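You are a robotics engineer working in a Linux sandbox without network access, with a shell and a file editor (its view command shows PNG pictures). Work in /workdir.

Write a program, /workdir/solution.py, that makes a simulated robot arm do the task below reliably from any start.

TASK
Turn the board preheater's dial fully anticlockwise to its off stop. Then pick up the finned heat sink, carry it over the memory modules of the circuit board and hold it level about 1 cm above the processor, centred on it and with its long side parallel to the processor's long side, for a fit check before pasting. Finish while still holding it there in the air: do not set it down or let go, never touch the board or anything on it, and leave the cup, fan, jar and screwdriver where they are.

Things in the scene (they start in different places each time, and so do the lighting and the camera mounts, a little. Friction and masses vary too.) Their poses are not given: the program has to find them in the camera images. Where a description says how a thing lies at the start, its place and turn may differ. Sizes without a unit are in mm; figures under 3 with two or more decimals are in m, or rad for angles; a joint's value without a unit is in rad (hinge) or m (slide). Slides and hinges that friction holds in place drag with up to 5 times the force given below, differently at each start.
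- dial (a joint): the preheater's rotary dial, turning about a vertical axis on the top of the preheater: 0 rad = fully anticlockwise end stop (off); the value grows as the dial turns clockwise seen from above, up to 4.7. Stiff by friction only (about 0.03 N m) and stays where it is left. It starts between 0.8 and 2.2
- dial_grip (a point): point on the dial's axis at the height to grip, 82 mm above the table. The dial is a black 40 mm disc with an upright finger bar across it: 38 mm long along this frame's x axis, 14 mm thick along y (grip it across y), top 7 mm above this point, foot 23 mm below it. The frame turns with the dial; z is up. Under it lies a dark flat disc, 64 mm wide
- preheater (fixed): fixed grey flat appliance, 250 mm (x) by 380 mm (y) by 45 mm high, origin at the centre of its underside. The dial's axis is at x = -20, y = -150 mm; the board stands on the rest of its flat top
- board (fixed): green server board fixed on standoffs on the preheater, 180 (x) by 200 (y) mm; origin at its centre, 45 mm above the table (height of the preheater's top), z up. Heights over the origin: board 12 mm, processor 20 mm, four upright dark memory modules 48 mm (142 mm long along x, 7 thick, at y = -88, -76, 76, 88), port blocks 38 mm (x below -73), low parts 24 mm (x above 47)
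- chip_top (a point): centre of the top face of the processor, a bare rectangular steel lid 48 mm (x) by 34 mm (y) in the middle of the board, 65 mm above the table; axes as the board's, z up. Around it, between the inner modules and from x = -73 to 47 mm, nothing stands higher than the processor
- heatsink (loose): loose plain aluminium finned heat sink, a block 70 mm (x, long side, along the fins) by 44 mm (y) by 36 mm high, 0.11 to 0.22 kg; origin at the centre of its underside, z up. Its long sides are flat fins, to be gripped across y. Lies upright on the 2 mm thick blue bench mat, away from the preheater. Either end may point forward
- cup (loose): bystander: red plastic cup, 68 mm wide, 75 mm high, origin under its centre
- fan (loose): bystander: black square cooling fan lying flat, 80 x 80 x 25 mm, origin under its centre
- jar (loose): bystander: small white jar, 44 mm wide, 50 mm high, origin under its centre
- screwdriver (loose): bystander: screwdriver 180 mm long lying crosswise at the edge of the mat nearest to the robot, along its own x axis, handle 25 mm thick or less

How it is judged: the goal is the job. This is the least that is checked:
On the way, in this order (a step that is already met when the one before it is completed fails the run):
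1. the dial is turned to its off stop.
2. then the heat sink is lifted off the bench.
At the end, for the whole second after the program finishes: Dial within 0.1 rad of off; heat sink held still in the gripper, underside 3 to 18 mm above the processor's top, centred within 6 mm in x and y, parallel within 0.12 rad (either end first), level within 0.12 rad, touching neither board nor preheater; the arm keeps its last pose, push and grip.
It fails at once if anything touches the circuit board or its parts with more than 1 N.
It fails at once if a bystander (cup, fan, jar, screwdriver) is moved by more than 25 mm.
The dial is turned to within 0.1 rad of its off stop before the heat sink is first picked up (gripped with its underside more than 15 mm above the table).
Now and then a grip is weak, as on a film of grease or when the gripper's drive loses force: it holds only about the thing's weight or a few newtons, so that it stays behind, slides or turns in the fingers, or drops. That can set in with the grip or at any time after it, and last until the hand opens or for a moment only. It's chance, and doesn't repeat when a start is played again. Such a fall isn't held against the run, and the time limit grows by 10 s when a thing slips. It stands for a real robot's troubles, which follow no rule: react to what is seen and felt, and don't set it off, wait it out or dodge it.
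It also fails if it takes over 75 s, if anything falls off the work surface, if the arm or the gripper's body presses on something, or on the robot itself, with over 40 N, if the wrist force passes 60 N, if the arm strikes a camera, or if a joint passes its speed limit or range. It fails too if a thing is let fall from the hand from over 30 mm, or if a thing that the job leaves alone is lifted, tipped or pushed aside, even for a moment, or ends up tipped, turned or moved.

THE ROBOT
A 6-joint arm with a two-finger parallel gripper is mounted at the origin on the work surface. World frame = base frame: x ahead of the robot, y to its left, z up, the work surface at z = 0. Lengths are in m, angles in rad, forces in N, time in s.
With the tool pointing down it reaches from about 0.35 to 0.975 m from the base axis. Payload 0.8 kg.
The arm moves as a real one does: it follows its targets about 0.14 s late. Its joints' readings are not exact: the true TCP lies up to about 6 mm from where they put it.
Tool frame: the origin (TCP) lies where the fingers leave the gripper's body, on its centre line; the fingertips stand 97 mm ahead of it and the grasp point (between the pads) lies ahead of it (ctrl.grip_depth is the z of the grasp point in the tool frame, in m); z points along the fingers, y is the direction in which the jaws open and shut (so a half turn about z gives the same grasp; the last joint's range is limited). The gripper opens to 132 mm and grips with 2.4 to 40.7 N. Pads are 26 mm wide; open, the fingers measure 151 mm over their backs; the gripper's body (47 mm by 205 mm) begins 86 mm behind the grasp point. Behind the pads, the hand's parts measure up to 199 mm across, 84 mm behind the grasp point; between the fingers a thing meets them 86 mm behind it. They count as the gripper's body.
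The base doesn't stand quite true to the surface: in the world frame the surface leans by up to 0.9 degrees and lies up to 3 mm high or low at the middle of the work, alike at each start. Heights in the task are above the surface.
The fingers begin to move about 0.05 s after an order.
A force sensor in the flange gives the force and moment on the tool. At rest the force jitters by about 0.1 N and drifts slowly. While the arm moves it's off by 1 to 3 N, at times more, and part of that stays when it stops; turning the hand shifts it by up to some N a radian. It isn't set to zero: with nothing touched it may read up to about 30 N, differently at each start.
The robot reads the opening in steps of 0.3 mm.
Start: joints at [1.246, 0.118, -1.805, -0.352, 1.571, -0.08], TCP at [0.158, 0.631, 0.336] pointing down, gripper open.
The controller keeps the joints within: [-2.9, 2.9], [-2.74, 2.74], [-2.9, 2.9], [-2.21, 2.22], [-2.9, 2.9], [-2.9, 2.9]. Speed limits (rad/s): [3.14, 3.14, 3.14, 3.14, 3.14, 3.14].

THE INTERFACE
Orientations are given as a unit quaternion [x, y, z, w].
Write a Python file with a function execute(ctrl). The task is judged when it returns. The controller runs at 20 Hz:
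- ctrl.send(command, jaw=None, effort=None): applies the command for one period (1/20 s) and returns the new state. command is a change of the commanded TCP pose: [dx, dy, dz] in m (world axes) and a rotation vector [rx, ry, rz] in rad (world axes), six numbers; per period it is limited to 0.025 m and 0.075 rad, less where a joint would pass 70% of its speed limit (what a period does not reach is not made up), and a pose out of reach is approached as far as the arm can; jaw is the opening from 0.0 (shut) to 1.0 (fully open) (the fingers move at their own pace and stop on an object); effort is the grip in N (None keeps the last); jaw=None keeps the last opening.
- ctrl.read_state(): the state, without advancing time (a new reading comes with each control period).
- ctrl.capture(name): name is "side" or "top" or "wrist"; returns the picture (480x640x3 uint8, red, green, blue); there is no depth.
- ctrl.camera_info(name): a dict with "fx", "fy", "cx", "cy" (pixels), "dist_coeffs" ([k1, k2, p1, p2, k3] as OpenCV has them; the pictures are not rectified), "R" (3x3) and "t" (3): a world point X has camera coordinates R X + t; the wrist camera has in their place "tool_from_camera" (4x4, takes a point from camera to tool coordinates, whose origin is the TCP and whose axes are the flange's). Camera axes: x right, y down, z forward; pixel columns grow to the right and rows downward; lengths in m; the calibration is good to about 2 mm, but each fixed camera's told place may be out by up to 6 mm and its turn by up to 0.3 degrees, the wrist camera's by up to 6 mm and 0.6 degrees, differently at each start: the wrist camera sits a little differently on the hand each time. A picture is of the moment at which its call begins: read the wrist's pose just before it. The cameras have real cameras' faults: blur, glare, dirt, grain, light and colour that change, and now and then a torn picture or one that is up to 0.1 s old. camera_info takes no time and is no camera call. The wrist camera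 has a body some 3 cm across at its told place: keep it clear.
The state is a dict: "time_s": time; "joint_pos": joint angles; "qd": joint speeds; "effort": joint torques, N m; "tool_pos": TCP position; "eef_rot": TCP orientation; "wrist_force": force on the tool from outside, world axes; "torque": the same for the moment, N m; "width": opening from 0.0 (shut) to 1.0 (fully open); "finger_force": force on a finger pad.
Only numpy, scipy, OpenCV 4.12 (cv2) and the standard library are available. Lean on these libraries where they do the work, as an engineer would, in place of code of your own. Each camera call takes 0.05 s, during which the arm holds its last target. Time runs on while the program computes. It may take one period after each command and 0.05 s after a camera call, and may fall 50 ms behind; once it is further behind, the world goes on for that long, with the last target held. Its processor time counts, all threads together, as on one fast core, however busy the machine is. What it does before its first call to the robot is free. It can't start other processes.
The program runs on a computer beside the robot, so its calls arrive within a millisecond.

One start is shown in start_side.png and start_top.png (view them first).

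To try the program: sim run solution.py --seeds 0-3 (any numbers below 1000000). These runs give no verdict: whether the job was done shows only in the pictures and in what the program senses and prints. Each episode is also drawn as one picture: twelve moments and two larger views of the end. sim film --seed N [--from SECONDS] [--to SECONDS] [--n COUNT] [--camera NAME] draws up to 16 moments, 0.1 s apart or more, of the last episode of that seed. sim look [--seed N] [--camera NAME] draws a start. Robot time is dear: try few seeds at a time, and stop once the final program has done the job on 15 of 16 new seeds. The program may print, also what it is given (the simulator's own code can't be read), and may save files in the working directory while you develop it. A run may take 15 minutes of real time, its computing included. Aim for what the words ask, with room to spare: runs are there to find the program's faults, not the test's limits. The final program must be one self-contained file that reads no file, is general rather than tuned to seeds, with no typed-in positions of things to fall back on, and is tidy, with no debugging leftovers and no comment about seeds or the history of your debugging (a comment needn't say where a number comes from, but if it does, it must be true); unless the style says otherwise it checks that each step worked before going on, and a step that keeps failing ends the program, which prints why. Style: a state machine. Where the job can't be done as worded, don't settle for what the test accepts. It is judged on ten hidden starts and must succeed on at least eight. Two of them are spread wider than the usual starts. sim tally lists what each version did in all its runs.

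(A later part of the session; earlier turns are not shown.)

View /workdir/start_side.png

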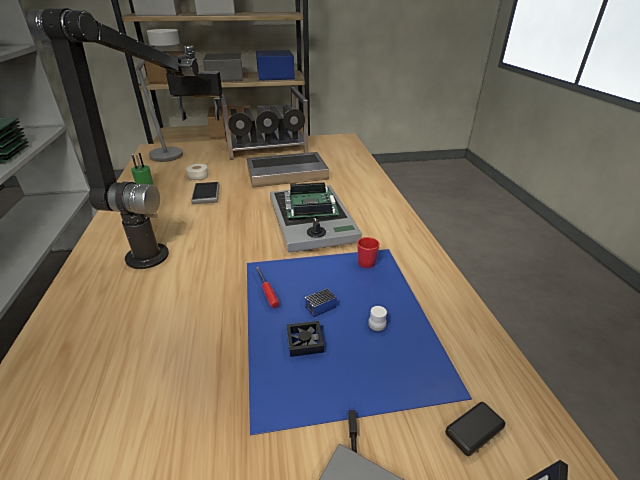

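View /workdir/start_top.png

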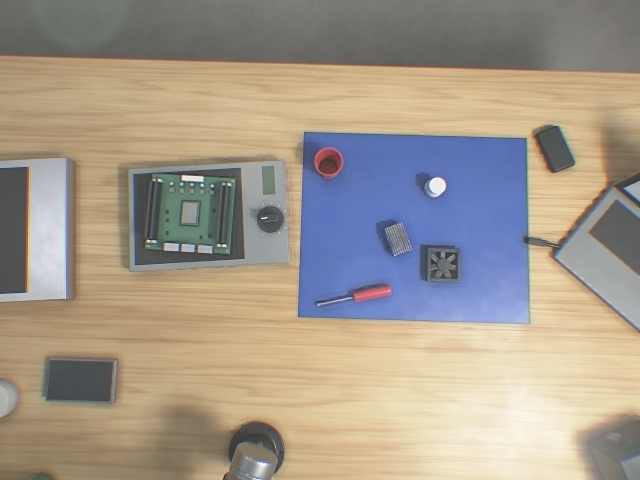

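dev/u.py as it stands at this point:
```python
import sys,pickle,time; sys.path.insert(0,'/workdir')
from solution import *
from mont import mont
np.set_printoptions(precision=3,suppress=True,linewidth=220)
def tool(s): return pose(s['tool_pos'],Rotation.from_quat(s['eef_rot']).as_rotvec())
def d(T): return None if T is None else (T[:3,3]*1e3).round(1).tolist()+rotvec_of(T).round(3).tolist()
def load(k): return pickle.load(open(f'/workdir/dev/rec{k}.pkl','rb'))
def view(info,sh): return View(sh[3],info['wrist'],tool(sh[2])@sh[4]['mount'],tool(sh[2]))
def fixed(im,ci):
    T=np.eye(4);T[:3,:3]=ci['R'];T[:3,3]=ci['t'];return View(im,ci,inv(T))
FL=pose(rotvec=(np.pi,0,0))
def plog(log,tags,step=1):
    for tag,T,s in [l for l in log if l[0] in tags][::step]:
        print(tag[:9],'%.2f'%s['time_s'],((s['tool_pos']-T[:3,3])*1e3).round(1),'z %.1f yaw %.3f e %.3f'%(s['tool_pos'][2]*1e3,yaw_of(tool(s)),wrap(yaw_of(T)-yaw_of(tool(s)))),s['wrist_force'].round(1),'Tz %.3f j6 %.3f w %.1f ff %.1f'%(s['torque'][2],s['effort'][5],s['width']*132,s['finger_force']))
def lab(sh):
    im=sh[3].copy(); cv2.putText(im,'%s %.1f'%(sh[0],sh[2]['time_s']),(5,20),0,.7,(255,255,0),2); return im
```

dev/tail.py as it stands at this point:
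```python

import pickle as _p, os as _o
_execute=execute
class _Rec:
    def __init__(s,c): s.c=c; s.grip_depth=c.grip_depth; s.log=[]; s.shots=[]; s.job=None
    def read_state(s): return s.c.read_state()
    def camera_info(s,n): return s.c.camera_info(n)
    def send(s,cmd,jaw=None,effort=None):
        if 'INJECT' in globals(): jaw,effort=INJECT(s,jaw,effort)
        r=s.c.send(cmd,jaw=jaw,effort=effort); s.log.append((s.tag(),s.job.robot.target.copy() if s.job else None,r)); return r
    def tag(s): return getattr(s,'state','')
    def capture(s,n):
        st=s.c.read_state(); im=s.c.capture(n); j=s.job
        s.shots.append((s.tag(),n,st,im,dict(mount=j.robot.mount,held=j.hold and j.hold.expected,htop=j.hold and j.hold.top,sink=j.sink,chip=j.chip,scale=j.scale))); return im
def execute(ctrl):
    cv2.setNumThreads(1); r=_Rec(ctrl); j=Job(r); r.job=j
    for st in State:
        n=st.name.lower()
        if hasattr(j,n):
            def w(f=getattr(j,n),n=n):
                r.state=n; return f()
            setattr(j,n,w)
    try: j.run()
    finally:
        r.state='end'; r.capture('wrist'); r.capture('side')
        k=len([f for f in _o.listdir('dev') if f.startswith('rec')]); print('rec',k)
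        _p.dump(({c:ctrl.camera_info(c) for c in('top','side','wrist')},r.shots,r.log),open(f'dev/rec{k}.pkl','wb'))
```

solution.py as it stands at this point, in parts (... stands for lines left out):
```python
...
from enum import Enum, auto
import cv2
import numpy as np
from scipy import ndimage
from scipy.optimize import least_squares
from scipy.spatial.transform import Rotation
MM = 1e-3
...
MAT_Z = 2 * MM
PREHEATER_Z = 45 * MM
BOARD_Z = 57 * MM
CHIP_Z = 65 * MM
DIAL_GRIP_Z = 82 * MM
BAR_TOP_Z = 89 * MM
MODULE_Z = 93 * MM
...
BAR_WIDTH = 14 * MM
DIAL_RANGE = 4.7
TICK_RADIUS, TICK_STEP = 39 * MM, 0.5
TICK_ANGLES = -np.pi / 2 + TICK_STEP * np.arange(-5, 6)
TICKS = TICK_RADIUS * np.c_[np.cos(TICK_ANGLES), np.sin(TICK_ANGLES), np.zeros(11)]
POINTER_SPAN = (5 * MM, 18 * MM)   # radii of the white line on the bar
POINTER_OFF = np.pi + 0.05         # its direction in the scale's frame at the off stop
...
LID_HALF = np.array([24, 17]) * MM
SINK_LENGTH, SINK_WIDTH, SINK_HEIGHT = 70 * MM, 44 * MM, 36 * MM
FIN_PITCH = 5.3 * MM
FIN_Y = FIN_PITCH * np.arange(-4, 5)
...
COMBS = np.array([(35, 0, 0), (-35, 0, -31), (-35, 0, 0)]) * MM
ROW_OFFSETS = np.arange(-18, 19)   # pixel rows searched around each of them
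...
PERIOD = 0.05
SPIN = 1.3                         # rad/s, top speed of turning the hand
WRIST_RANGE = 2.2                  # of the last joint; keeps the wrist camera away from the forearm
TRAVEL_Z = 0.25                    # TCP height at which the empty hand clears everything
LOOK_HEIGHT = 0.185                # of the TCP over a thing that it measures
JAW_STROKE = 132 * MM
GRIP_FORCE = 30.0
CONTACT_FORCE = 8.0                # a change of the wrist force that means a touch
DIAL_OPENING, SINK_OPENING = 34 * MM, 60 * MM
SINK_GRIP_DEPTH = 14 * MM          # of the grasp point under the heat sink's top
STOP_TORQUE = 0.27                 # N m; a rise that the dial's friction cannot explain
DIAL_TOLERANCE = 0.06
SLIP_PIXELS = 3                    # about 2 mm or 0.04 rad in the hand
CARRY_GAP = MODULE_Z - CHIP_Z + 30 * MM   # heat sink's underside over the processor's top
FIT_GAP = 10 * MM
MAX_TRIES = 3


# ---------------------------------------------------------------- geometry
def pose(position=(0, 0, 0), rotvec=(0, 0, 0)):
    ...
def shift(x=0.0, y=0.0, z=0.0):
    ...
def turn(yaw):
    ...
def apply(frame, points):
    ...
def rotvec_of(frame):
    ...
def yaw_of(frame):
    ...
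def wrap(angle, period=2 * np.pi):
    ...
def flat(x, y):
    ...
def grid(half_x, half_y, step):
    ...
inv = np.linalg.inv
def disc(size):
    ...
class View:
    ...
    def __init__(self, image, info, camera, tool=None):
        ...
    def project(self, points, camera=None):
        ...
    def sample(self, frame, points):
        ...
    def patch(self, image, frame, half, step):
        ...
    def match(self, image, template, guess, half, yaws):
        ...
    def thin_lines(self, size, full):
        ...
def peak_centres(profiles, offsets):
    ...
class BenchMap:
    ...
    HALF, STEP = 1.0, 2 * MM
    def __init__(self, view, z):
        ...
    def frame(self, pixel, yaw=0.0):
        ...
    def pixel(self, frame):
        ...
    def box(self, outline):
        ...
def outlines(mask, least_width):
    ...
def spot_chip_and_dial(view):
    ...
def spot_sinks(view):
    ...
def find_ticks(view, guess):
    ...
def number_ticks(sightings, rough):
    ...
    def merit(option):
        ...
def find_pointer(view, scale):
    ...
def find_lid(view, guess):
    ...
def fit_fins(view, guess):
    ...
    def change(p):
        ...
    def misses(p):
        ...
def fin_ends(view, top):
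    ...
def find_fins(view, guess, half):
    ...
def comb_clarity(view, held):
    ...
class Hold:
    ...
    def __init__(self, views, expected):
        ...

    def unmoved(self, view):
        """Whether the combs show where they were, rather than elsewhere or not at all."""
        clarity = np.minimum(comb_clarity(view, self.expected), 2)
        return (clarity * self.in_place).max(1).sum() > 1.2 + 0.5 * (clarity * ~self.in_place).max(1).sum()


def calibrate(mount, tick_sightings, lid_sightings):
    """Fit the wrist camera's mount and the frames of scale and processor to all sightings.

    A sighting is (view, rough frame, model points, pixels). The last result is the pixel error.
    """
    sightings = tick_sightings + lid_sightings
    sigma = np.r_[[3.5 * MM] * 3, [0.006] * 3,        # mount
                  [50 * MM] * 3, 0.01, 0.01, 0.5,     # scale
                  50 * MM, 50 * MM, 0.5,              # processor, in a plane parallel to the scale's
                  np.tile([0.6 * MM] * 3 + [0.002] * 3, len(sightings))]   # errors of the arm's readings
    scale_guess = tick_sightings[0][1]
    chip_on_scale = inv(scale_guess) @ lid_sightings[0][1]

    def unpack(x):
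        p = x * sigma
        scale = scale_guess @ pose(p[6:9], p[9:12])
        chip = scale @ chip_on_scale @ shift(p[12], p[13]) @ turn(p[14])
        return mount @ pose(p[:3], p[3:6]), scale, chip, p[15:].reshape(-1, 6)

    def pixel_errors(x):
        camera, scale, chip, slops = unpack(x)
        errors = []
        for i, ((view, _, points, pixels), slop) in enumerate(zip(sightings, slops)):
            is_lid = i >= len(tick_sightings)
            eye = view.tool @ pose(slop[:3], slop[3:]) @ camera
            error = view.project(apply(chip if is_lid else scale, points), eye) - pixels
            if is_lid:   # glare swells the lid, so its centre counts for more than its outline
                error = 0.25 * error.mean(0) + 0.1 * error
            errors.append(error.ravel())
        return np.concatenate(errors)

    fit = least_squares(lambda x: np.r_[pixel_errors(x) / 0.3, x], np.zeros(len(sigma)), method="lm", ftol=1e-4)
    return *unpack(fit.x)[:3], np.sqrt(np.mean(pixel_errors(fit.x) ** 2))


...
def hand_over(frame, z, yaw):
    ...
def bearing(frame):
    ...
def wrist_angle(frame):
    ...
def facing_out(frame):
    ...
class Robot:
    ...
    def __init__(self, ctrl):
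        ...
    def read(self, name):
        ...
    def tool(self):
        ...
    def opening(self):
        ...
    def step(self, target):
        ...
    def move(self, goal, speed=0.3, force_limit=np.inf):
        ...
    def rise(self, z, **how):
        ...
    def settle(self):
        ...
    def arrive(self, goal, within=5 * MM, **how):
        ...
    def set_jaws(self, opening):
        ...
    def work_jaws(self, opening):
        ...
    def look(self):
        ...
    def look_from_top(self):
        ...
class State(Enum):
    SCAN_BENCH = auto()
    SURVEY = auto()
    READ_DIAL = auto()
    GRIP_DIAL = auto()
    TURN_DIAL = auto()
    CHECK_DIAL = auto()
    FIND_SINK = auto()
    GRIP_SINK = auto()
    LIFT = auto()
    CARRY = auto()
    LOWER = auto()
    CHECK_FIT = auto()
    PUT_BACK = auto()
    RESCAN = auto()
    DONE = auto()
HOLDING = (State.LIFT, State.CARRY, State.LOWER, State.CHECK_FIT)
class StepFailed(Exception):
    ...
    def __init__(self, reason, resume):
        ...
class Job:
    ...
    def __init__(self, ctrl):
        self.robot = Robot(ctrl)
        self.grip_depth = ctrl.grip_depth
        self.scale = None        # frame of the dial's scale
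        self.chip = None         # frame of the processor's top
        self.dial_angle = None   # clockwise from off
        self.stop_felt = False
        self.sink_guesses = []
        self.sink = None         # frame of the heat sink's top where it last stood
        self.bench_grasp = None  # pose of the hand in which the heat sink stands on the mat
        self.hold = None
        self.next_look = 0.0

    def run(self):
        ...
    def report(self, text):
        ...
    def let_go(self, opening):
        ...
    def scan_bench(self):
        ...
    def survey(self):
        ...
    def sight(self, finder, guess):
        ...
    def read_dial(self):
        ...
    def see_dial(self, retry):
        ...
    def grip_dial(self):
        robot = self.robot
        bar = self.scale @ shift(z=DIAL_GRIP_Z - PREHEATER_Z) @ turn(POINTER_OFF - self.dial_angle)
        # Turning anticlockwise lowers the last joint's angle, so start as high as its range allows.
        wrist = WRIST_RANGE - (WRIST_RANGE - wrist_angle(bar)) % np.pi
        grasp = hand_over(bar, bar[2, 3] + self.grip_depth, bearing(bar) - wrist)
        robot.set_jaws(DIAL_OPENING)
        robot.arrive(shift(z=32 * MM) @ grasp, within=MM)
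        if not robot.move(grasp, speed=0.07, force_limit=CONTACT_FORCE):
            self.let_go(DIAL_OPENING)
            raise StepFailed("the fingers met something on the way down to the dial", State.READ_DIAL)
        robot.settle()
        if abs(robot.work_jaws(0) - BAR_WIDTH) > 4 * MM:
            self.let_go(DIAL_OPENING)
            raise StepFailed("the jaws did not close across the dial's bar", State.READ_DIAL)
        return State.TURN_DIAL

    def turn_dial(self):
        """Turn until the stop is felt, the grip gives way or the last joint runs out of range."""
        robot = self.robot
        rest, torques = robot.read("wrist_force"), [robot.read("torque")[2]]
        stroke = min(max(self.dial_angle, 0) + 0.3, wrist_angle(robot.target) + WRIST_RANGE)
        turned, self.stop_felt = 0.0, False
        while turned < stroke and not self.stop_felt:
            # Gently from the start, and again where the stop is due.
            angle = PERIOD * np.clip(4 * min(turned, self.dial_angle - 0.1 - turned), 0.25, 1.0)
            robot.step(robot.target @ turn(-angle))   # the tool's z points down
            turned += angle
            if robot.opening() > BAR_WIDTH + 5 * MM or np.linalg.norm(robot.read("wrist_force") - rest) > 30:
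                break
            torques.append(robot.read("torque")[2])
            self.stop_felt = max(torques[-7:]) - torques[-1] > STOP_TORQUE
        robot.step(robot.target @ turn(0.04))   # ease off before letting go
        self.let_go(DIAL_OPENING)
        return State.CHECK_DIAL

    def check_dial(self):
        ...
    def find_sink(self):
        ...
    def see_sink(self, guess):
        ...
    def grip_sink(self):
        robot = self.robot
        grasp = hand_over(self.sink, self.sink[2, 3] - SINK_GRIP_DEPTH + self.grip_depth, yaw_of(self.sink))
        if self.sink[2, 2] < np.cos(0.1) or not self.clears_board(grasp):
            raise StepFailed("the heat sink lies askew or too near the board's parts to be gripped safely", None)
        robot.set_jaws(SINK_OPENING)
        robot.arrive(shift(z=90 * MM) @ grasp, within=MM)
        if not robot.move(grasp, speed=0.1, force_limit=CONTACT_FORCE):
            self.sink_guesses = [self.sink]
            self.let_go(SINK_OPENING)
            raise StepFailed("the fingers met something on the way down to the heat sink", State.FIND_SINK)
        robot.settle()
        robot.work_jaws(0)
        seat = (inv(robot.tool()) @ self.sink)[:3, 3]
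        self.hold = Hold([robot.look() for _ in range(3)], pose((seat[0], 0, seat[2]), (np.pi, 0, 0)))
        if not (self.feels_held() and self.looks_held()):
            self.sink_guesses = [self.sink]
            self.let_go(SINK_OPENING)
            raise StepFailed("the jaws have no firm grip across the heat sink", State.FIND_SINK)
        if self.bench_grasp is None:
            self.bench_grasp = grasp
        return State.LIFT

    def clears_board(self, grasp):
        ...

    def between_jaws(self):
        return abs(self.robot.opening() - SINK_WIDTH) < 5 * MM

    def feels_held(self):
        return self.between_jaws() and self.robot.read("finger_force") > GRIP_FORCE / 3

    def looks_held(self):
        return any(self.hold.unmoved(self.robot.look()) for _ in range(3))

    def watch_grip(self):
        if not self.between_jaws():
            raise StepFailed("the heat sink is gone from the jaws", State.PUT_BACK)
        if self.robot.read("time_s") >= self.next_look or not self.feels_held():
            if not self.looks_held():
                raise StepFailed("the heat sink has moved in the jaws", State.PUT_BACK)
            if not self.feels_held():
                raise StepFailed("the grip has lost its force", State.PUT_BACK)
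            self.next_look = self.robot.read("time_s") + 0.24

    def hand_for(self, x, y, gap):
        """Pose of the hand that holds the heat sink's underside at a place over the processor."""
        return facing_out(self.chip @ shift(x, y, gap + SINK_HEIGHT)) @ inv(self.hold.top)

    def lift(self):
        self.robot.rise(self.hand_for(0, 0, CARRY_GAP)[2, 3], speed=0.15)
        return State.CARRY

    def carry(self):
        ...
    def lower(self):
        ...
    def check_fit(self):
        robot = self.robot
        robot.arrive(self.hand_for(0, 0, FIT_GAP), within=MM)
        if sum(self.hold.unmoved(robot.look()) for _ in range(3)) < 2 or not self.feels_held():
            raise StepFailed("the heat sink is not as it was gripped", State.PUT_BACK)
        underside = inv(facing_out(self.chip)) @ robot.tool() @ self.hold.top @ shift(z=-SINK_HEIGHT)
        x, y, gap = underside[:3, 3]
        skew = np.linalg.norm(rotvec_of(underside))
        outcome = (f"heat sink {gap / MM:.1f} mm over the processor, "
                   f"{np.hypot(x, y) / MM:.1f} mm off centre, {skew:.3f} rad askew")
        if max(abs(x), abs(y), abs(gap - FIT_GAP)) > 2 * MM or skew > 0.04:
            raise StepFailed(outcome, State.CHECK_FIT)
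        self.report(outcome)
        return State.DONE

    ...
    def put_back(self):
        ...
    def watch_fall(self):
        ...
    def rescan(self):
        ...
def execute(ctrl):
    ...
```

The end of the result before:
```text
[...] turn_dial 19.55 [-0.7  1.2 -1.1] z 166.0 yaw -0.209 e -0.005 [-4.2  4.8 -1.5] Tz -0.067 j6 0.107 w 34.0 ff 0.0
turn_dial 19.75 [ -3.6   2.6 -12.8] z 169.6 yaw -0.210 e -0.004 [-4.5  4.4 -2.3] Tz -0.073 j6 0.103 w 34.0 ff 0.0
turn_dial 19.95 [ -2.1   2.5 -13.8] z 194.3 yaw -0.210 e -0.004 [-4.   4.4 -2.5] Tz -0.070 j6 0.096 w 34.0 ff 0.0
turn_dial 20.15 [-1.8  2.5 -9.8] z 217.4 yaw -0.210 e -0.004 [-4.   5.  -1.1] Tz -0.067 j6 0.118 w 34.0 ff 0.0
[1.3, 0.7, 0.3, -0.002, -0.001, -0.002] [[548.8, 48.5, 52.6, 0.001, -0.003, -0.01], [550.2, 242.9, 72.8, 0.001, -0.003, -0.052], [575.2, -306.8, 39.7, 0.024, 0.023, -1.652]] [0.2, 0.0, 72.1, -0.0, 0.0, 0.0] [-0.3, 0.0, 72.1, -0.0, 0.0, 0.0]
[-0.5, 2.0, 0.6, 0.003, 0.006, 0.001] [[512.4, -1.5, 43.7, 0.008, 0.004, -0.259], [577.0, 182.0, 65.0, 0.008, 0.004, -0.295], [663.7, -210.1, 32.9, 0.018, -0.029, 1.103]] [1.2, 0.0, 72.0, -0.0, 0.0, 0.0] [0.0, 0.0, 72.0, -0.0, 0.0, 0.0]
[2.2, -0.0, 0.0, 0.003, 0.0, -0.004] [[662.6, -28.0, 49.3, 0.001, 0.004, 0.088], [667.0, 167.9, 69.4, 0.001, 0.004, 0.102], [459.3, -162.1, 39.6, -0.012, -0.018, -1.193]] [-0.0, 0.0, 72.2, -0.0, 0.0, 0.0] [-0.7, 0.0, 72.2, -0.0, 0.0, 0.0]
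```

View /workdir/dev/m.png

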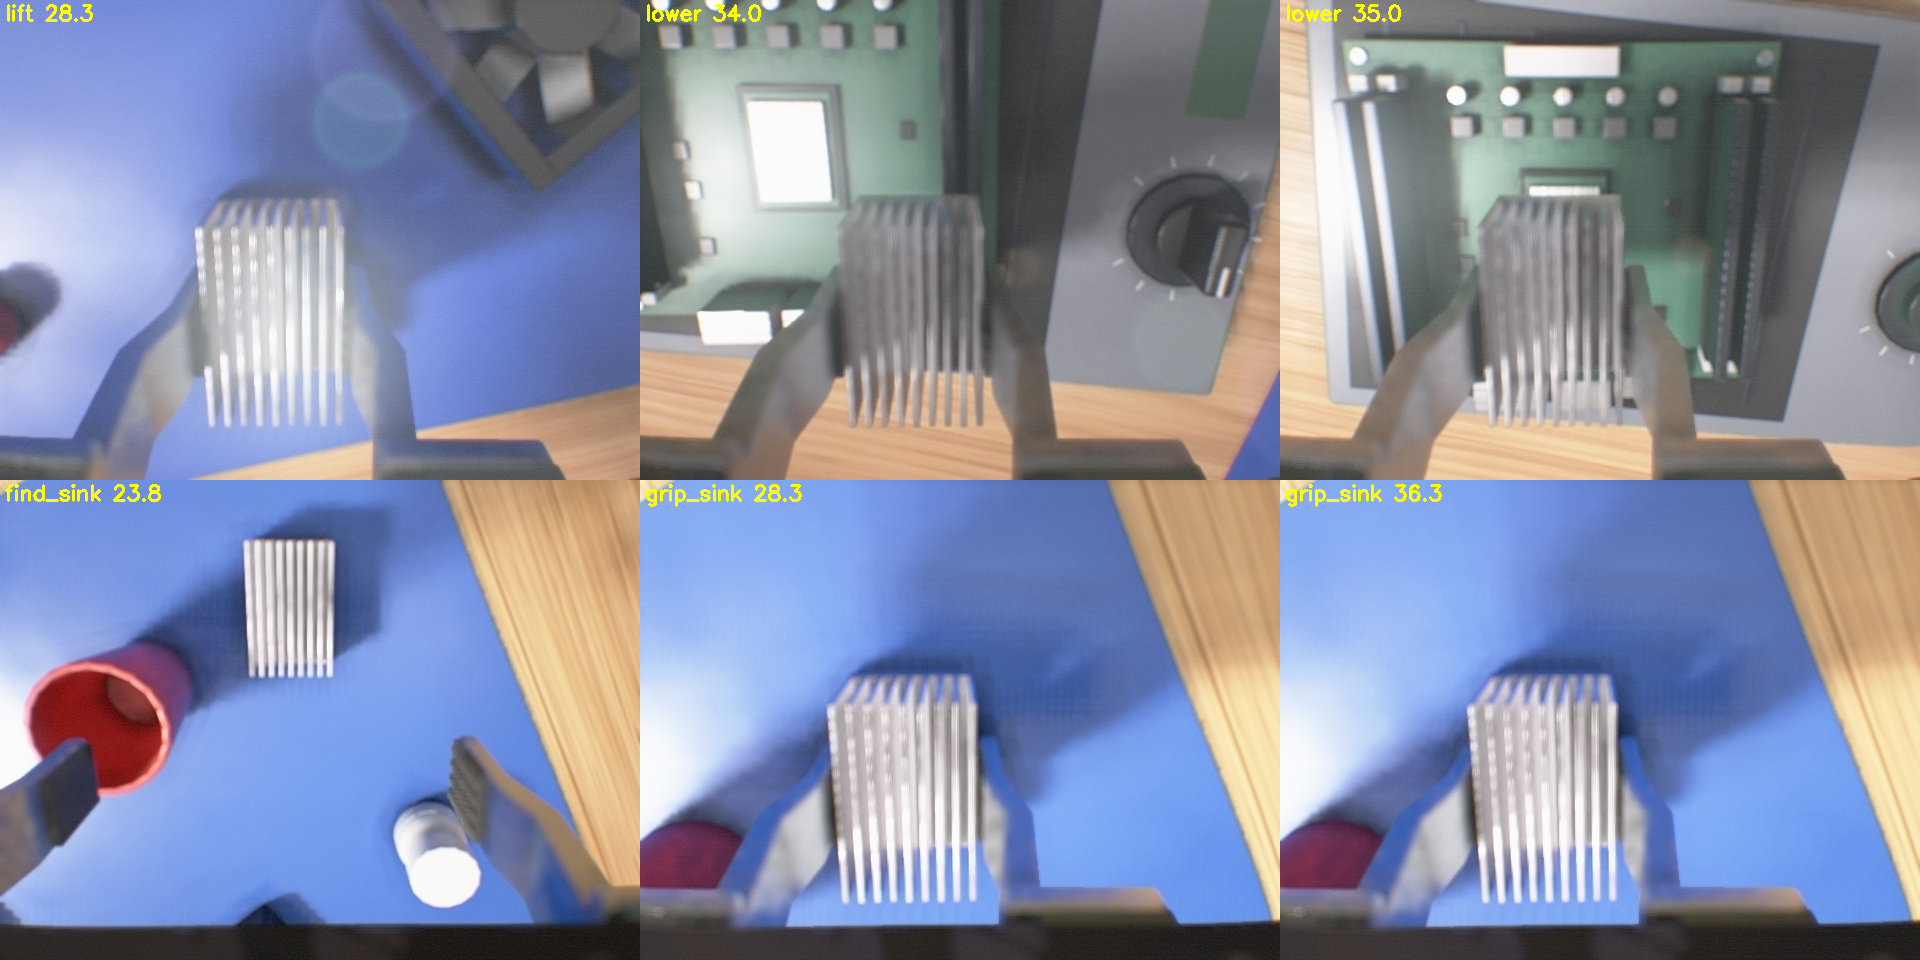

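```bash
cd /workdir; cat > dev/a10.py <<'E'
from u import *
import solution as S
def comb_clarity(view, held):
    top = view.tool @ held
    clarity = []
    for comb in COMBS:
        ends = view.project(apply(top, comb + flat(0, np.array([-4, 4]) * FIN_PITCH)))
        columns = np.arange(round(ends[:, 0].min()), round(ends[:, 0].max()))
        teeth = np.exp(2j * np.pi * np.outer((8, 16), np.arange(len(columns)) / len(columns)))
        stripes = teeth @ np.sqrt(view.rgb[:, columns]) / len(columns)
        change = np.linalg.norm(ndimage.gaussian_filter1d(stripes, 1.5, axis=0, order=1), axis=(1, 2))
        peaks = ndimage.white_tophat(change, 11) / np.median(change)
        peaks[peaks < ndimage.maximum_filter1d(peaks, 5)] = 0
        clarity.append(peaks.take(round(ends[:, 1].mean()) + ROW_OFFSETS, mode="clip"))
    return np.array(clarity)
S.comb_clarity=comb_clarity
for k in (0,2,3,4,5,6,7):
    info,shots,log=load(k); w=[s for s in shots if s[1]=='wrist' and s[0] in('lift','carry','lower','check_fit','end')]; H=w[-1][4]['held'] if k else pose((0,0,.0718),(np.pi,0,0))
    g=[s for s in shots if s[0]=='grip_sink']
    if k==5: print([(round(s[2]['time_s'],2),round(s[2]['finger_force'],1),round(s[2]['width']*132,1)) for s in g])
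    h=Hold([view(info,s) for s in g[-3:]],H); C=np.array([comb_clarity(view(info,s),H) for s in w])
    for e in range(3):
        print(k,e,ROW_OFFSETS[h.in_place[e]].mean(),'near',' '.join('%4.1f'%x for x in (C*h.in_place)[:,e].max(1))); print('         far',' '.join('%4.1f'%x for x in (C*~h.in_place)[:,e].max(1)))
E
python3 dev/a10.py
```

```text
0 0 1.0 near 22.9 20.3 20.7 10.7  8.4 10.0  8.9  2.0  2.0  8.5 15.0 18.0 27.4 26.5 27.2 17.9 12.0  2.6  4.8  5.1  4.0  4.1
         far  2.1  1.2  1.5  0.3  0.7  0.8  0.5  0.6  0.6  0.6  0.3  1.0  1.3  0.3  0.0  0.1  0.3  0.3  1.3  1.0  0.4  0.5
0 1 7.0 near  4.3  3.4  6.8  6.2  5.3  5.6 10.4  9.5 10.4 14.1 16.8 27.8 26.8 26.7 27.1 18.8 15.8  4.5  4.6  3.5  1.9  2.3
         far  0.5  1.2  0.6  1.0  0.9  0.9  2.0  0.4  0.4  0.7  0.5  1.2  1.5  1.5  1.9  0.7  0.3  8.0  9.5  0.5  0.8  0.6
0 2 6.0 near 26.4 28.4 34.3 17.5 11.5  9.8 12.3  3.8  6.1  5.6 14.1 16.8 18.1 17.3 16.6 12.3  5.5  4.0  4.8  7.7 24.6 24.5
         far  1.2  1.8  2.6  1.8  9.3  6.2  4.0  0.7  1.2  1.5  1.2  2.2  2.1  2.1  1.8  1.7  2.0 10.0 10.2 15.0  0.6  0.5
2 0 -1.0 near  3.5  3.1  3.2  4.2  3.5  4.1  1.3  1.9  5.5  4.6  4.6  4.9  4.8  4.6  4.1  3.3  3.1  4.2  4.1
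         far  0.6  0.4  0.5  0.6  2.7  0.7  0.4  0.8  0.5  1.2  0.2  0.6  0.8  0.7  0.6  0.7  0.5  0.7  0.7
2 1 7.0 near  5.4  5.8  5.6  5.7  6.3  4.4  0.6  0.7  0.2  0.1  1.5  0.5  1.0  0.8  1.1  7.6  8.2  7.2  6.1
         far  1.9  1.1  2.1  1.6  1.7  2.0  1.1  1.5  0.9  0.6  1.4  0.8  1.0  0.6  0.6  0.6  0.9  1.0  0.7
2 2 6.0 near 21.9 17.5 10.9  2.8  6.0  3.0  4.0  4.1  4.5  3.0  3.6  3.8  3.5  3.8  2.8  1.6  2.4 19.6 21.1
         far  1.0  0.9  1.2  1.4  2.4  0.8  1.1  0.8  2.5  0.5  1.0  1.2  1.0  1.2  5.1 13.8 16.1  1.3  1.1
3 0 4.0 near 24.9 24.4 26.3 23.3 13.0 13.0 12.5 13.0  9.8 18.3 21.3 13.5 12.4 12.9 13.3 11.3 10.2 10.8 10.2 11.0 10.8
         far  3.7  3.0  3.9  4.0  2.6  2.6  2.3  3.1  1.2  4.1  3.5  0.5  2.1  2.1  2.2  2.0  1.0  1.0  1.2  0.9  1.1
3 1 9.0 near  3.6  6.8  5.3  7.3  6.8  6.5  5.8  6.1  6.9  8.7  4.4  2.3  2.9  2.6  2.7  3.3  2.4  8.2 10.7  6.2  5.8
         far  0.8  2.9  0.6  1.1  0.9  0.3  0.5  0.8  0.1  0.7  0.9  0.7  0.7  0.4  1.0  1.3  0.6  0.6  1.9  0.5  1.2
3 2 9.0 near 26.5 29.7 12.7 10.0  8.9  2.4  5.7  9.1  4.6  3.1 11.0 13.8 14.1 13.7 13.3  8.8 10.2  5.6  5.7 23.0 22.5
         far  1.8  1.6  0.5  1.9  1.3  2.6  1.7  2.3  0.1  1.5  2.1  3.1  3.8  3.9  3.7  3.1  1.9 20.3 24.9  0.5  0.6
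4 0 -2.0 near 15.2 15.8 21.0 19.9 14.0 11.9 11.7 10.5 14.5  9.0  8.5  7.0  4.3  8.9 10.5 19.4 20.9 20.1 20.5 20.3 20.5 19.9 14.7 13.7 13.8 14.1 14.3 16.1 18.1 17.8 17.5 18.6 17.7 17.9 18.4
         far  0.2  0.3  0.3  0.3  0.4  0.3  0.5  1.0  0.4  0.6  1.3  0.6  0.9  1.2  2.1  4.6  5.3  5.2  5.2  5.5  5.6  4.5  4.3  3.8  2.2  2.3  2.6  3.7  4.3  4.0  4.4  4.4  4.3  4.3  4.7
4 1 5.0 near  5.3  4.8  6.7  6.3  6.5  7.4  6.2  4.5  2.5  9.3 12.9  3.9 11.5 17.9 11.0 12.3 16.4 16.5 18.5 17.2 17.0 15.7 15.6  2.4  1.9  1.7  3.6  1.4  2.0  1.8  1.7  1.7  2.0  2.1  1.9
         far  4.8  5.1  4.7  3.9  1.4  1.8  1.8  1.6  2.9  1.0  3.0  0.3  0.7  0.6  0.4  0.4  0.6  0.4  0.5  0.5  0.4  0.5  2.9  2.0  6.8  0.4  5.7  0.9  1.3  1.0  1.0  0.9  1.1  1.2  0.7
4 2 4.0 near 23.6 25.6 31.0 36.8 39.7 42.9 40.7 35.7  2.8  0.9 28.7  3.1 13.8 19.4 23.7 32.9 35.6 37.0 35.8 38.2 35.9 32.8 28.3 24.8 30.2 35.2  5.9 13.1 12.5 14.0 13.8 14.9 13.8 14.0 13.7
         far  0.9  0.6  1.0  0.5  1.7  1.7  2.1  1.2  8.5  1.2  0.8  1.3  0.3  0.2  0.9  3.0  2.7  2.3  2.5  2.7  2.6  2.4  1.6  1.2 24.7 29.4 27.3  0.8  2.2  2.3  2.6  2.3  2.1  2.2  2.0
[(28.33, 29.9, 43.7), (28.38, 12.7, 43.7), (28.43, 7.1, 44.0), (36.11, 29.9, 43.7), (36.16, 29.9, 43.7), (36.21, 29.9, 43.7), (36.26, 29.9, 43.7)]
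5 0 2.0 near  9.4  9.2  7.4  5.3  5.6  3.2  4.6  2.9  0.9  1.7  3.1  3.3  3.6  3.0  2.9  3.3  3.2  3.4  3.6  1.7  1.2  0.5  0.5  0.5  0.7  1.5  1.8  1.8  1.7  1.8  1.8  1.9
         far  0.0  0.1  0.0  0.0  0.8  2.7  3.1  1.1  0.4  0.3  0.5  1.0  0.7  0.8  0.8  0.7  0.7  0.8  1.1  1.0  1.3  1.0  0.9  1.0  1.3  1.2  1.0  1.0  1.2  1.3  1.2  1.0
5 1 3.0 near  5.7  5.6  5.1  4.4  5.3  4.6  4.2  4.9  5.5  1.1  3.2  2.4  0.8  1.7  1.8  1.8  1.9  1.8  2.0  1.7  4.8  8.8  8.6 11.7  7.5  7.5  7.7  8.1  8.1  7.6  8.1  8.1
         far  0.8  1.1  0.8  0.6  0.8  0.9  1.8  1.7  0.8  1.1  1.2  1.6  3.6  4.5  3.8  3.9  4.3  3.9  3.9  4.1  3.3  6.9  3.1  3.8  4.8  5.1  5.2  5.5  5.5  5.2  5.3  5.5
5 2 4.0 near 23.0 19.8 23.1 25.1 23.1 23.2 22.3 15.0 15.4  1.4  2.7  5.5 13.4 12.8 14.1 15.2 14.8 15.1 15.6 15.4 13.6 11.3 15.7  8.1 29.6 34.4 37.4 33.2 33.1 34.1 33.9 32.7
         far  2.1  0.6  1.3  1.8  2.0  1.4  1.7  0.4  1.7  1.5  4.3  3.3  2.4  1.1  1.4  1.8  1.6  1.9  1.3  1.5  0.9  7.1  5.5 14.6  1.7  1.9  2.1  1.8  1.8  1.8  1.8  1.9
6 0 -1.0 near 14.6 15.0 18.9 17.7 18.7 13.6 12.3 13.0  9.3  1.8  2.2  5.6  5.0  4.7  4.5  4.6  4.7  5.0  4.8  3.8  2.1  1.6  1.5  1.3  1.2  1.6  1.9  2.2  1.9  2.2  2.1  1.9  2.0
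         far  0.4  0.4  0.5  0.3  0.3  0.1  0.0  0.3  0.6  0.4  0.0  0.0  0.1  0.2  0.1  0.3  0.4  0.1  0.4  0.4  0.3  0.3  0.4  0.2  0.1  0.3  0.5  0.6  0.5  0.3  0.4  0.4  0.5
6 1 10.0 near  2.3  1.6  0.0  0.0  0.0  0.0  0.0  0.0  0.0  0.0  0.0  0.5  2.4  1.9  2.4  2.4  2.3  2.3  2.2  1.4  2.6  4.6  4.4  0.0  0.0  0.0  0.0  0.8  0.7  0.8  0.8  0.7  0.6
         far  1.2  1.4  2.6 16.5 14.0 16.9 17.4 14.9  9.0  6.2  2.4  2.8  2.8  2.4  2.7  3.0  2.6  2.8  2.7  2.3  4.2  1.9  4.4  6.0  4.9  7.4  3.2  2.6  2.5  2.5  2.6  2.6  2.5
6 2 4.0 near 24.1 33.0  7.1 16.2 15.9 16.6 18.3 21.4  5.7  2.9  4.4  9.3  9.4  8.5  8.2  8.1  8.0  8.3  8.1  9.0  9.4  0.0 15.8 21.7 11.4  5.4 29.0 30.5 31.4 32.3 33.1 31.8 30.3
         far  1.6  2.2  4.2  2.6  2.5  2.2  1.7  3.7  1.7  1.1  0.6  1.4  1.5  1.4  1.1  1.1  1.1  1.1  0.9  0.7  2.3  8.2  4.8  8.7  0.5  8.4  1.2  1.4  1.6  1.6  1.6  1.5  1.2
7 0 2.0 near 17.8 16.1 16.0 15.4 14.2 15.4 12.6 14.2  9.0  7.9  7.6  3.3  2.7  3.2  7.5  5.8  5.3  4.7  5.2  4.6  4.9  4.6  2.6  2.1  0.7  0.9  1.1
         far  1.3  1.0  1.3  0.2  0.4  1.8  0.7  1.0  1.2  0.9  1.5  0.8  0.3  0.2  1.1  0.7  0.5  0.4  0.4  0.2  0.8  0.9  0.4  0.3  0.6  0.5  0.6
7 1 7.0 near  2.7  2.6  2.1  9.0  7.5  9.1  8.5  8.6  9.6  6.3 11.0 12.6  8.1  5.0 13.6  8.8 12.0 12.7 12.4 12.9 12.7 12.7  0.0  8.2  0.6  1.7  2.9
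         far  0.7  0.6  0.5  1.6  0.9  1.1  1.2  1.3  0.9  0.9  1.1  2.2  1.5  1.3  0.9  1.1  1.9  1.0  1.2  1.3  1.4  1.7  6.1  0.5  5.1  7.4  7.5
7 2 6.0 near 13.6 11.7  0.5  5.5  7.8 10.3 11.4 15.7  9.3  8.7  8.1 10.3  7.4  6.9 12.0  8.4  9.6  8.8  8.5  8.8  8.5 12.2  9.9  4.8  3.9  3.4  3.4
         far  0.7  1.2  0.9  1.2  0.7  0.9  0.6  1.9  1.5  0.9  1.5  1.6  1.0  1.3  0.8  0.9  1.4  1.2  1.4  1.4  1.0  0.9  1.3  1.3  1.3  2.1  2.0
```

```bash
cd /workdir; python3 - <<'E'
s=open('solution.py').read()
a=s.index("def comb_clarity"); b=s.index("def calibrate(")
s=s[:a]+'''def comb_clarity(view, held):
    """How clearly each of COMBS shows at ROW_OFFSETS from its place with the heat sink at held.

    A comb is a row where the stripes of the fins' pitch change sharply; grain gives about 1 or less.
    """
    clarity = []
    for comb in COMBS:
        ends = view.project(apply(view.tool @ held, comb + flat(0, FIN_Y[[0, -1]])))
        columns = np.arange(round(ends[:, 0].min()), round(ends[:, 0].max()))
        phase = np.linspace(0, 2 * np.pi * (len(FIN_Y) - 1), len(columns), endpoint=False)
        stripes = np.exp(1j * np.outer((1, 2), phase)) @ np.sqrt(view.rgb[:, columns])
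        change = np.linalg.norm(ndimage.gaussian_filter1d(stripes, 1.5, axis=0, order=1), axis=(1, 2))
        peaks = ndimage.white_tophat(change, 11) / np.median(change)
        peaks[peaks < ndimage.maximum_filter1d(peaks, 5)] = 0
        clarity.append(peaks.take(round(ends[:, 1].mean()) + ROW_OFFSETS, mode="clip"))
    return np.array(clarity)


class Hold:
    """Where the heat sink's top sits in the hand, from pictures taken once the jaws have closed."""

    def __init__(self, views, expected):
        self.expected = expected
        front, _, rear = ndimage.gaussian_filter1d(np.mean([comb_clarity(view, expected) for view in views], 0), 1)
        rear_row = ROW_OFFSETS[rear.argmax()]
        front_row = ROW_OFFSETS[(front * (abs(ROW_OFFSETS - rear_row) <= 12)).argmax()]
        self.in_place = abs(ROW_OFFSETS - np.c_[[front_row, rear_row, rear_row]]) <= SLIP_PIXELS
        # The jaws centre the heat sink across the fins; the fins' ends tell its place along them.
        here, ahead = (views[0].project(apply(views[0].tool @ expected @ shift(x), COMBS[::2])) for x in (0, MM))
        self.top = expected @ shift(np.mean((front_row, rear_row) / (ahead - here)[:, 1]) * MM)

    def unmoved(self, view, plain_background=False):
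        """Whether the combs show where they were. Any one may fade for a while, and clutter adds others."""
        clarity = comb_clarity(view, self.expected)
        here, elsewhere = (clarity * self.in_place).max(1), (clarity * ~self.in_place).max(1)
        missing = here < (1.2, 1.2, 2.0)
        displaced = elsewhere > np.maximum(2.5, 2 * here)
        if plain_background and displaced[2]:
            return False
        return not (missing.sum() >= 2 and (missing[2] or displaced[0]))


'''+s[b:]
a=s.index("    def looks_held"); b=s.index("    def hand_for")
s=s[:a]+'''    def watch_grip(self):
        """Feel the grip every period and look at it a few times a second, more often when in doubt."""
        robot = self.robot
        if not self.between_jaws():
            raise StepFailed("the heat sink is gone from the jaws", State.PUT_BACK)
        if not self.feels_held():
            raise StepFailed("the grip has lost its force", State.PUT_BACK)
        if self.doubts or robot.read("time_s") >= self.next_look:
            self.doubts = 0 if self.hold.unmoved(robot.look()) else self.doubts + 1
            self.next_look = robot.read("time_s") + 0.24
            if self.doubts >= 3:
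                raise StepFailed("the heat sink has moved in the jaws", State.PUT_BACK)

'''+s[b:]
for a,b in [("        if not (self.feels_held() and self.looks_held()):","        self.doubts = 0\n        if not self.feels_held():"),
("        self.next_look = 0.0\n","        self.doubts = 0          # pictures in a row in which the hold looked changed\n        self.next_look = 0.0\n"),
("self.hold.unmoved(robot.look()) for _ in range(3)) < 2 or not self.feels_held():","self.hold.unmoved(robot.look(), plain_background=True) for _ in range(3)) < 2 or not self.feels_held():"),
("robot.arrive(shift(z=32 * MM) @ grasp, within=MM)","robot.arrive(shift(z=32 * MM) @ grasp, within=3 * MM)"),
("        robot.settle()\n        if abs(robot.work_jaws(0) - BAR","        robot.arrive(grasp, within=MM)\n        if abs(robot.work_jaws(0) - BAR"),
("""            robot.step(robot.target @ turn(-angle))   # the tool's z points down
            turned += angle
            if robot.opening() > BAR_WIDTH + 5 * MM or np.linalg.norm(robot.read("wrist_force") - rest) > 30:
""","""            # Give way to the push of turning a little off the dial's axis, beyond the sensor's own shift.
            push = robot.read("wrist_force") - rest
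            give = DIAL_COMPLIANCE * (push - np.clip(push, -3, 3))
            robot.step(shift(*give) @ robot.target @ turn(-angle))   # the tool's z points down
            turned += angle
            if robot.opening() > BAR_WIDTH + 5 * MM or np.linalg.norm(push) > 30:
"""),
("DIAL_TOLERANCE = 0.06\n","DIAL_COMPLIANCE = 0.012 * MM       # per N and period\nDIAL_TOLERANCE = 0.06\n"),
]:
    assert a in s,a; s=s.replace(a,b)
open('solution.py','w').write(s)
t=open('dev/tail.py').read()
a=t.index("        k=len(")
t=t[:a]+'''        k=len([f for f in _o.listdir('dev') if f.startswith('rec')]); print('rec',k)
        _p.dump(({c:ctrl.camera_info(c) for c in('top','side','wrist')},r.shots[:60],r.log),open(f'dev/rec{k}.pkl','wb'))
        for i in range(60,len(r.shots),60): _p.dump(r.shots[i:i+60],open(f'dev/more{k}_{i//60}.pkl','wb'))
'''
open('dev/tail.py','w').write(t)
u=open('dev/u.py').read()
u+='''
import glob
def load(k):
    i,s,l=pickle.load(open(f'/workdir/dev/rec{k}.pkl','rb'))
    for f in sorted(glob.glob(f'/workdir/dev/more{k}_*')): s+=pickle.load(open(f,'rb'))
    return i,s,l
'''
open('dev/u.py','w').write(u)
E
cat > dev/a11.py <<'E'
from u import *
import copy
for k in map(int,sys.argv[1:]):
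    info,shots,log=load(k); g=[s for s in shots if s[0]=='grip_sink']
    w=[s for s in shots if s[1]=='wrist' and s[0] in('lift','carry','lower','check_fit','end') and s[2]['time_s']>g[-1][2]['time_s']]; H=w[-1][4]['held'] if k else pose((0,0,.0718),(np.pi,0,0))
    h=Hold([view(info,s) for s in g[-3:]],H); V=[view(info,s) for s in w]
    print(k,'no slip',''.join('.' if h.unmoved(v) else 'X' for v in V),h.unmoved(V[-1],True),end=' | ')
    for z,p in((3,0),(5,0),(12,0),(0,.07),(0,-.07),(2,.1),(0,.3)):
        h2=copy.copy(h); h2.expected=H@inv(shift(z=-(14+z)*MM)@pose(rotvec=(0,p,0))@shift(z=14*MM))
        print((z,p),'%.2f'%np.mean([not h2.unmoved(v) for v in V]),'F' if not h2.unmoved(V[-1],True) else 'MISS',end='; ')
    print()
E
python3 dev/a11.py 0 2 3 4 5 6 7; df -h /workdir | tail -1
```

```text
0 no slip ...................... True | (3, 0) 0.91 F; (5, 0) 0.95 F; (12, 0) 1.00 F; (0, 0.07) 0.73 F; (0, -0.07) 0.91 F; (2, 0.1) 0.68 F; (0, 0.3) 0.86 F; 
2 no slip ................... True | (3, 0) 0.79 F; (5, 0) 0.95 F; (12, 0) 1.00 F; (0, 0.07) 0.79 F; (0, -0.07) 0.84 F; (2, 0.1) 0.89 F; (0, 0.3) 0.95 F; 
3 no slip ..................... True | (3, 0) 0.95 F; (5, 0) 1.00 F; (12, 0) 1.00 F; (0, 0.07) 1.00 F; (0, -0.07) 0.76 MISS; (2, 0.1) 1.00 F; (0, 0.3) 0.81 F; 
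4 no slip ................................... True | (3, 0) 0.71 F; (5, 0) 0.86 F; (12, 0) 1.00 F; (0, 0.07) 0.23 MISS; (0, -0.07) 0.37 MISS; (2, 0.1) 0.80 F; (0, 0.3) 0.89 F; 
5 no slip .........X...................... True | (3, 0) 0.97 F; (5, 0) 1.00 F; (12, 0) 0.94 F; (0, 0.07) 0.34 MISS; (0, -0.07) 0.53 MISS; (2, 0.1) 0.38 MISS; (0, 0.3) 0.69 F; 
6 no slip ................................. True | (3, 0) 0.64 F; (5, 0) 1.00 F; (12, 0) 1.00 F; (0, 0.07) 0.27 MISS; (0, -0.07) 0.42 MISS; (2, 0.1) 0.30 MISS; (0, 0.3) 0.94 F; 
7 no slip ........................... True | (3, 0) 0.74 F; (5, 0) 1.00 F; (12, 0) 0.96 F; (0, 0.07) 0.93 F; (0, -0.07) 0.74 MISS; (2, 0.1) 0.78 MISS; (0, 0.3) 0.81 MISS; 
/dev/vda        252G  2.3G   79G   3% /
```

```bash
cd /workdir; python3 - <<'E'
s=open('solution.py').read()
a='''        if plain_background and displaced[2]:
            return False
        return not (missing.sum() >= 2 and (missing[2] or displaced[0]))
'''
b='''        front, base, rear = range(3)
        if plain_background and (displaced[rear] or missing[base] and displaced[base] and here[front] < 2.5):
            return False
        return not (missing[front] and displaced[front] or missing[rear] and missing.sum() >= 2)
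'''
assert a in s; open('solution.py','w').write(s.replace(a,b))
E
python3 dev/a11.py 0 2 3 4 5 6 7; cat solution.py dev/tail.py > dev/run.py; sim run dev/run.py --seeds 9-12
```

```text
0 no slip ...................... True | (3, 0) 0.91 F; (5, 0) 0.95 F; (12, 0) 1.00 F; (0, 0.07) 0.73 F; (0, -0.07) 0.95 F; (2, 0.1) 0.68 F; (0, 0.3) 0.86 F; 
2 no slip ................... True | (3, 0) 0.84 F; (5, 0) 0.95 F; (12, 0) 1.00 F; (0, 0.07) 0.84 F; (0, -0.07) 0.89 F; (2, 0.1) 0.89 F; (0, 0.3) 0.95 F; 
3 no slip ..................... True | (3, 0) 0.95 F; (5, 0) 1.00 F; (12, 0) 1.00 F; (0, 0.07) 1.00 F; (0, -0.07) 0.86 F; (2, 0.1) 1.00 F; (0, 0.3) 0.81 F; 
4 no slip ................................... True | (3, 0) 0.71 F; (5, 0) 0.86 F; (12, 0) 1.00 F; (0, 0.07) 0.43 MISS; (0, -0.07) 0.40 MISS; (2, 0.1) 1.00 F; (0, 0.3) 0.89 F; 
5 no slip .........X...................... True | (3, 0) 0.97 F; (5, 0) 1.00 F; (12, 0) 0.94 F; (0, 0.07) 0.56 MISS; (0, -0.07) 0.62 F; (2, 0.1) 0.56 MISS; (0, 0.3) 0.69 F; 
6 no slip ................................. True | (3, 0) 0.64 F; (5, 0) 1.00 F; (12, 0) 1.00 F; (0, 0.07) 0.55 MISS; (0, -0.07) 0.61 F; (2, 0.1) 0.73 F; (0, 0.3) 0.94 F; 
7 no slip ........................... True | (3, 0) 0.74 F; (5, 0) 1.00 F; (12, 0) 0.96 F; (0, 0.07) 0.93 F; (0, -0.07) 0.78 MISS; (2, 0.1) 0.78 F; (0, 0.3) 0.85 MISS; 
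seed 9: ran (38.67 s, 0.67 s of it while the program computed)
  peaks (forces smoothed over 0.04 s; joint_speed as a share of its limit): {'wrist_N': 8.41, 'joint_speed': 0.57}
  printed:
    [ 21.5 s] dial turned from 2.10 to 0.00 rad, stop felt
    [ 37.2 s] heat sink 10.2 mm over the processor, 0.5 mm off centre, 0.001 rad askew
    rec 10
seed 10: ran (38.13 s, 0.53 s of it while the program computed)
  peaks (forces smoothed over 0.04 s; joint_speed as a share of its limit): {'wrist_N': 8.01, 'joint_speed': 0.68}
  printed:
    [ 20.0 s] dial turned from 1.27 to -0.00 rad, stop felt
    [ 36.6 s] heat sink 9.9 mm over the processor, 0.3 mm off centre, 0.001 rad askew
    rec 8
seed 11: ran (48.88 s, 0.57 s of it while the program computed)
  peaks (forces smoothed over 0.04 s; joint_speed as a share of its limit): {'wrist_N': 4.84, 'joint_speed': 0.58}
  printed:
    [ 31.1 s] dial turned from 0.66 to 0.01 rad, stop felt
    [ 47.4 s] heat sink 10.3 mm over the processor, 0.2 mm off centre, 0.001 rad askew
    rec 11
seed 12: ran (36.36 s, 0.51 s of it while the program computed)
  peaks (forces smoothed over 0.04 s; joint_speed as a share of its limit): {'wrist_N': 6.51, 'joint_speed': 0.61}
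  printed:
    [ 20.0 s] dial turned from 1.38 to 0.02 rad, stop felt
    [ 35.0 s] heat sink 10.4 mm over the processor, 0.8 mm off centre, 0.003 rad askew
    rec 9
seed 9 drawn, picture: /workdir/pics/film_15_9.png
seed 10 drawn, picture: /workdir/pics/film_15_10.png
seed 11 drawn, picture: /workdir/pics/film_15_11.png
seed 12 drawn, picture: /workdir/pics/film_15_12.png
4 run
```

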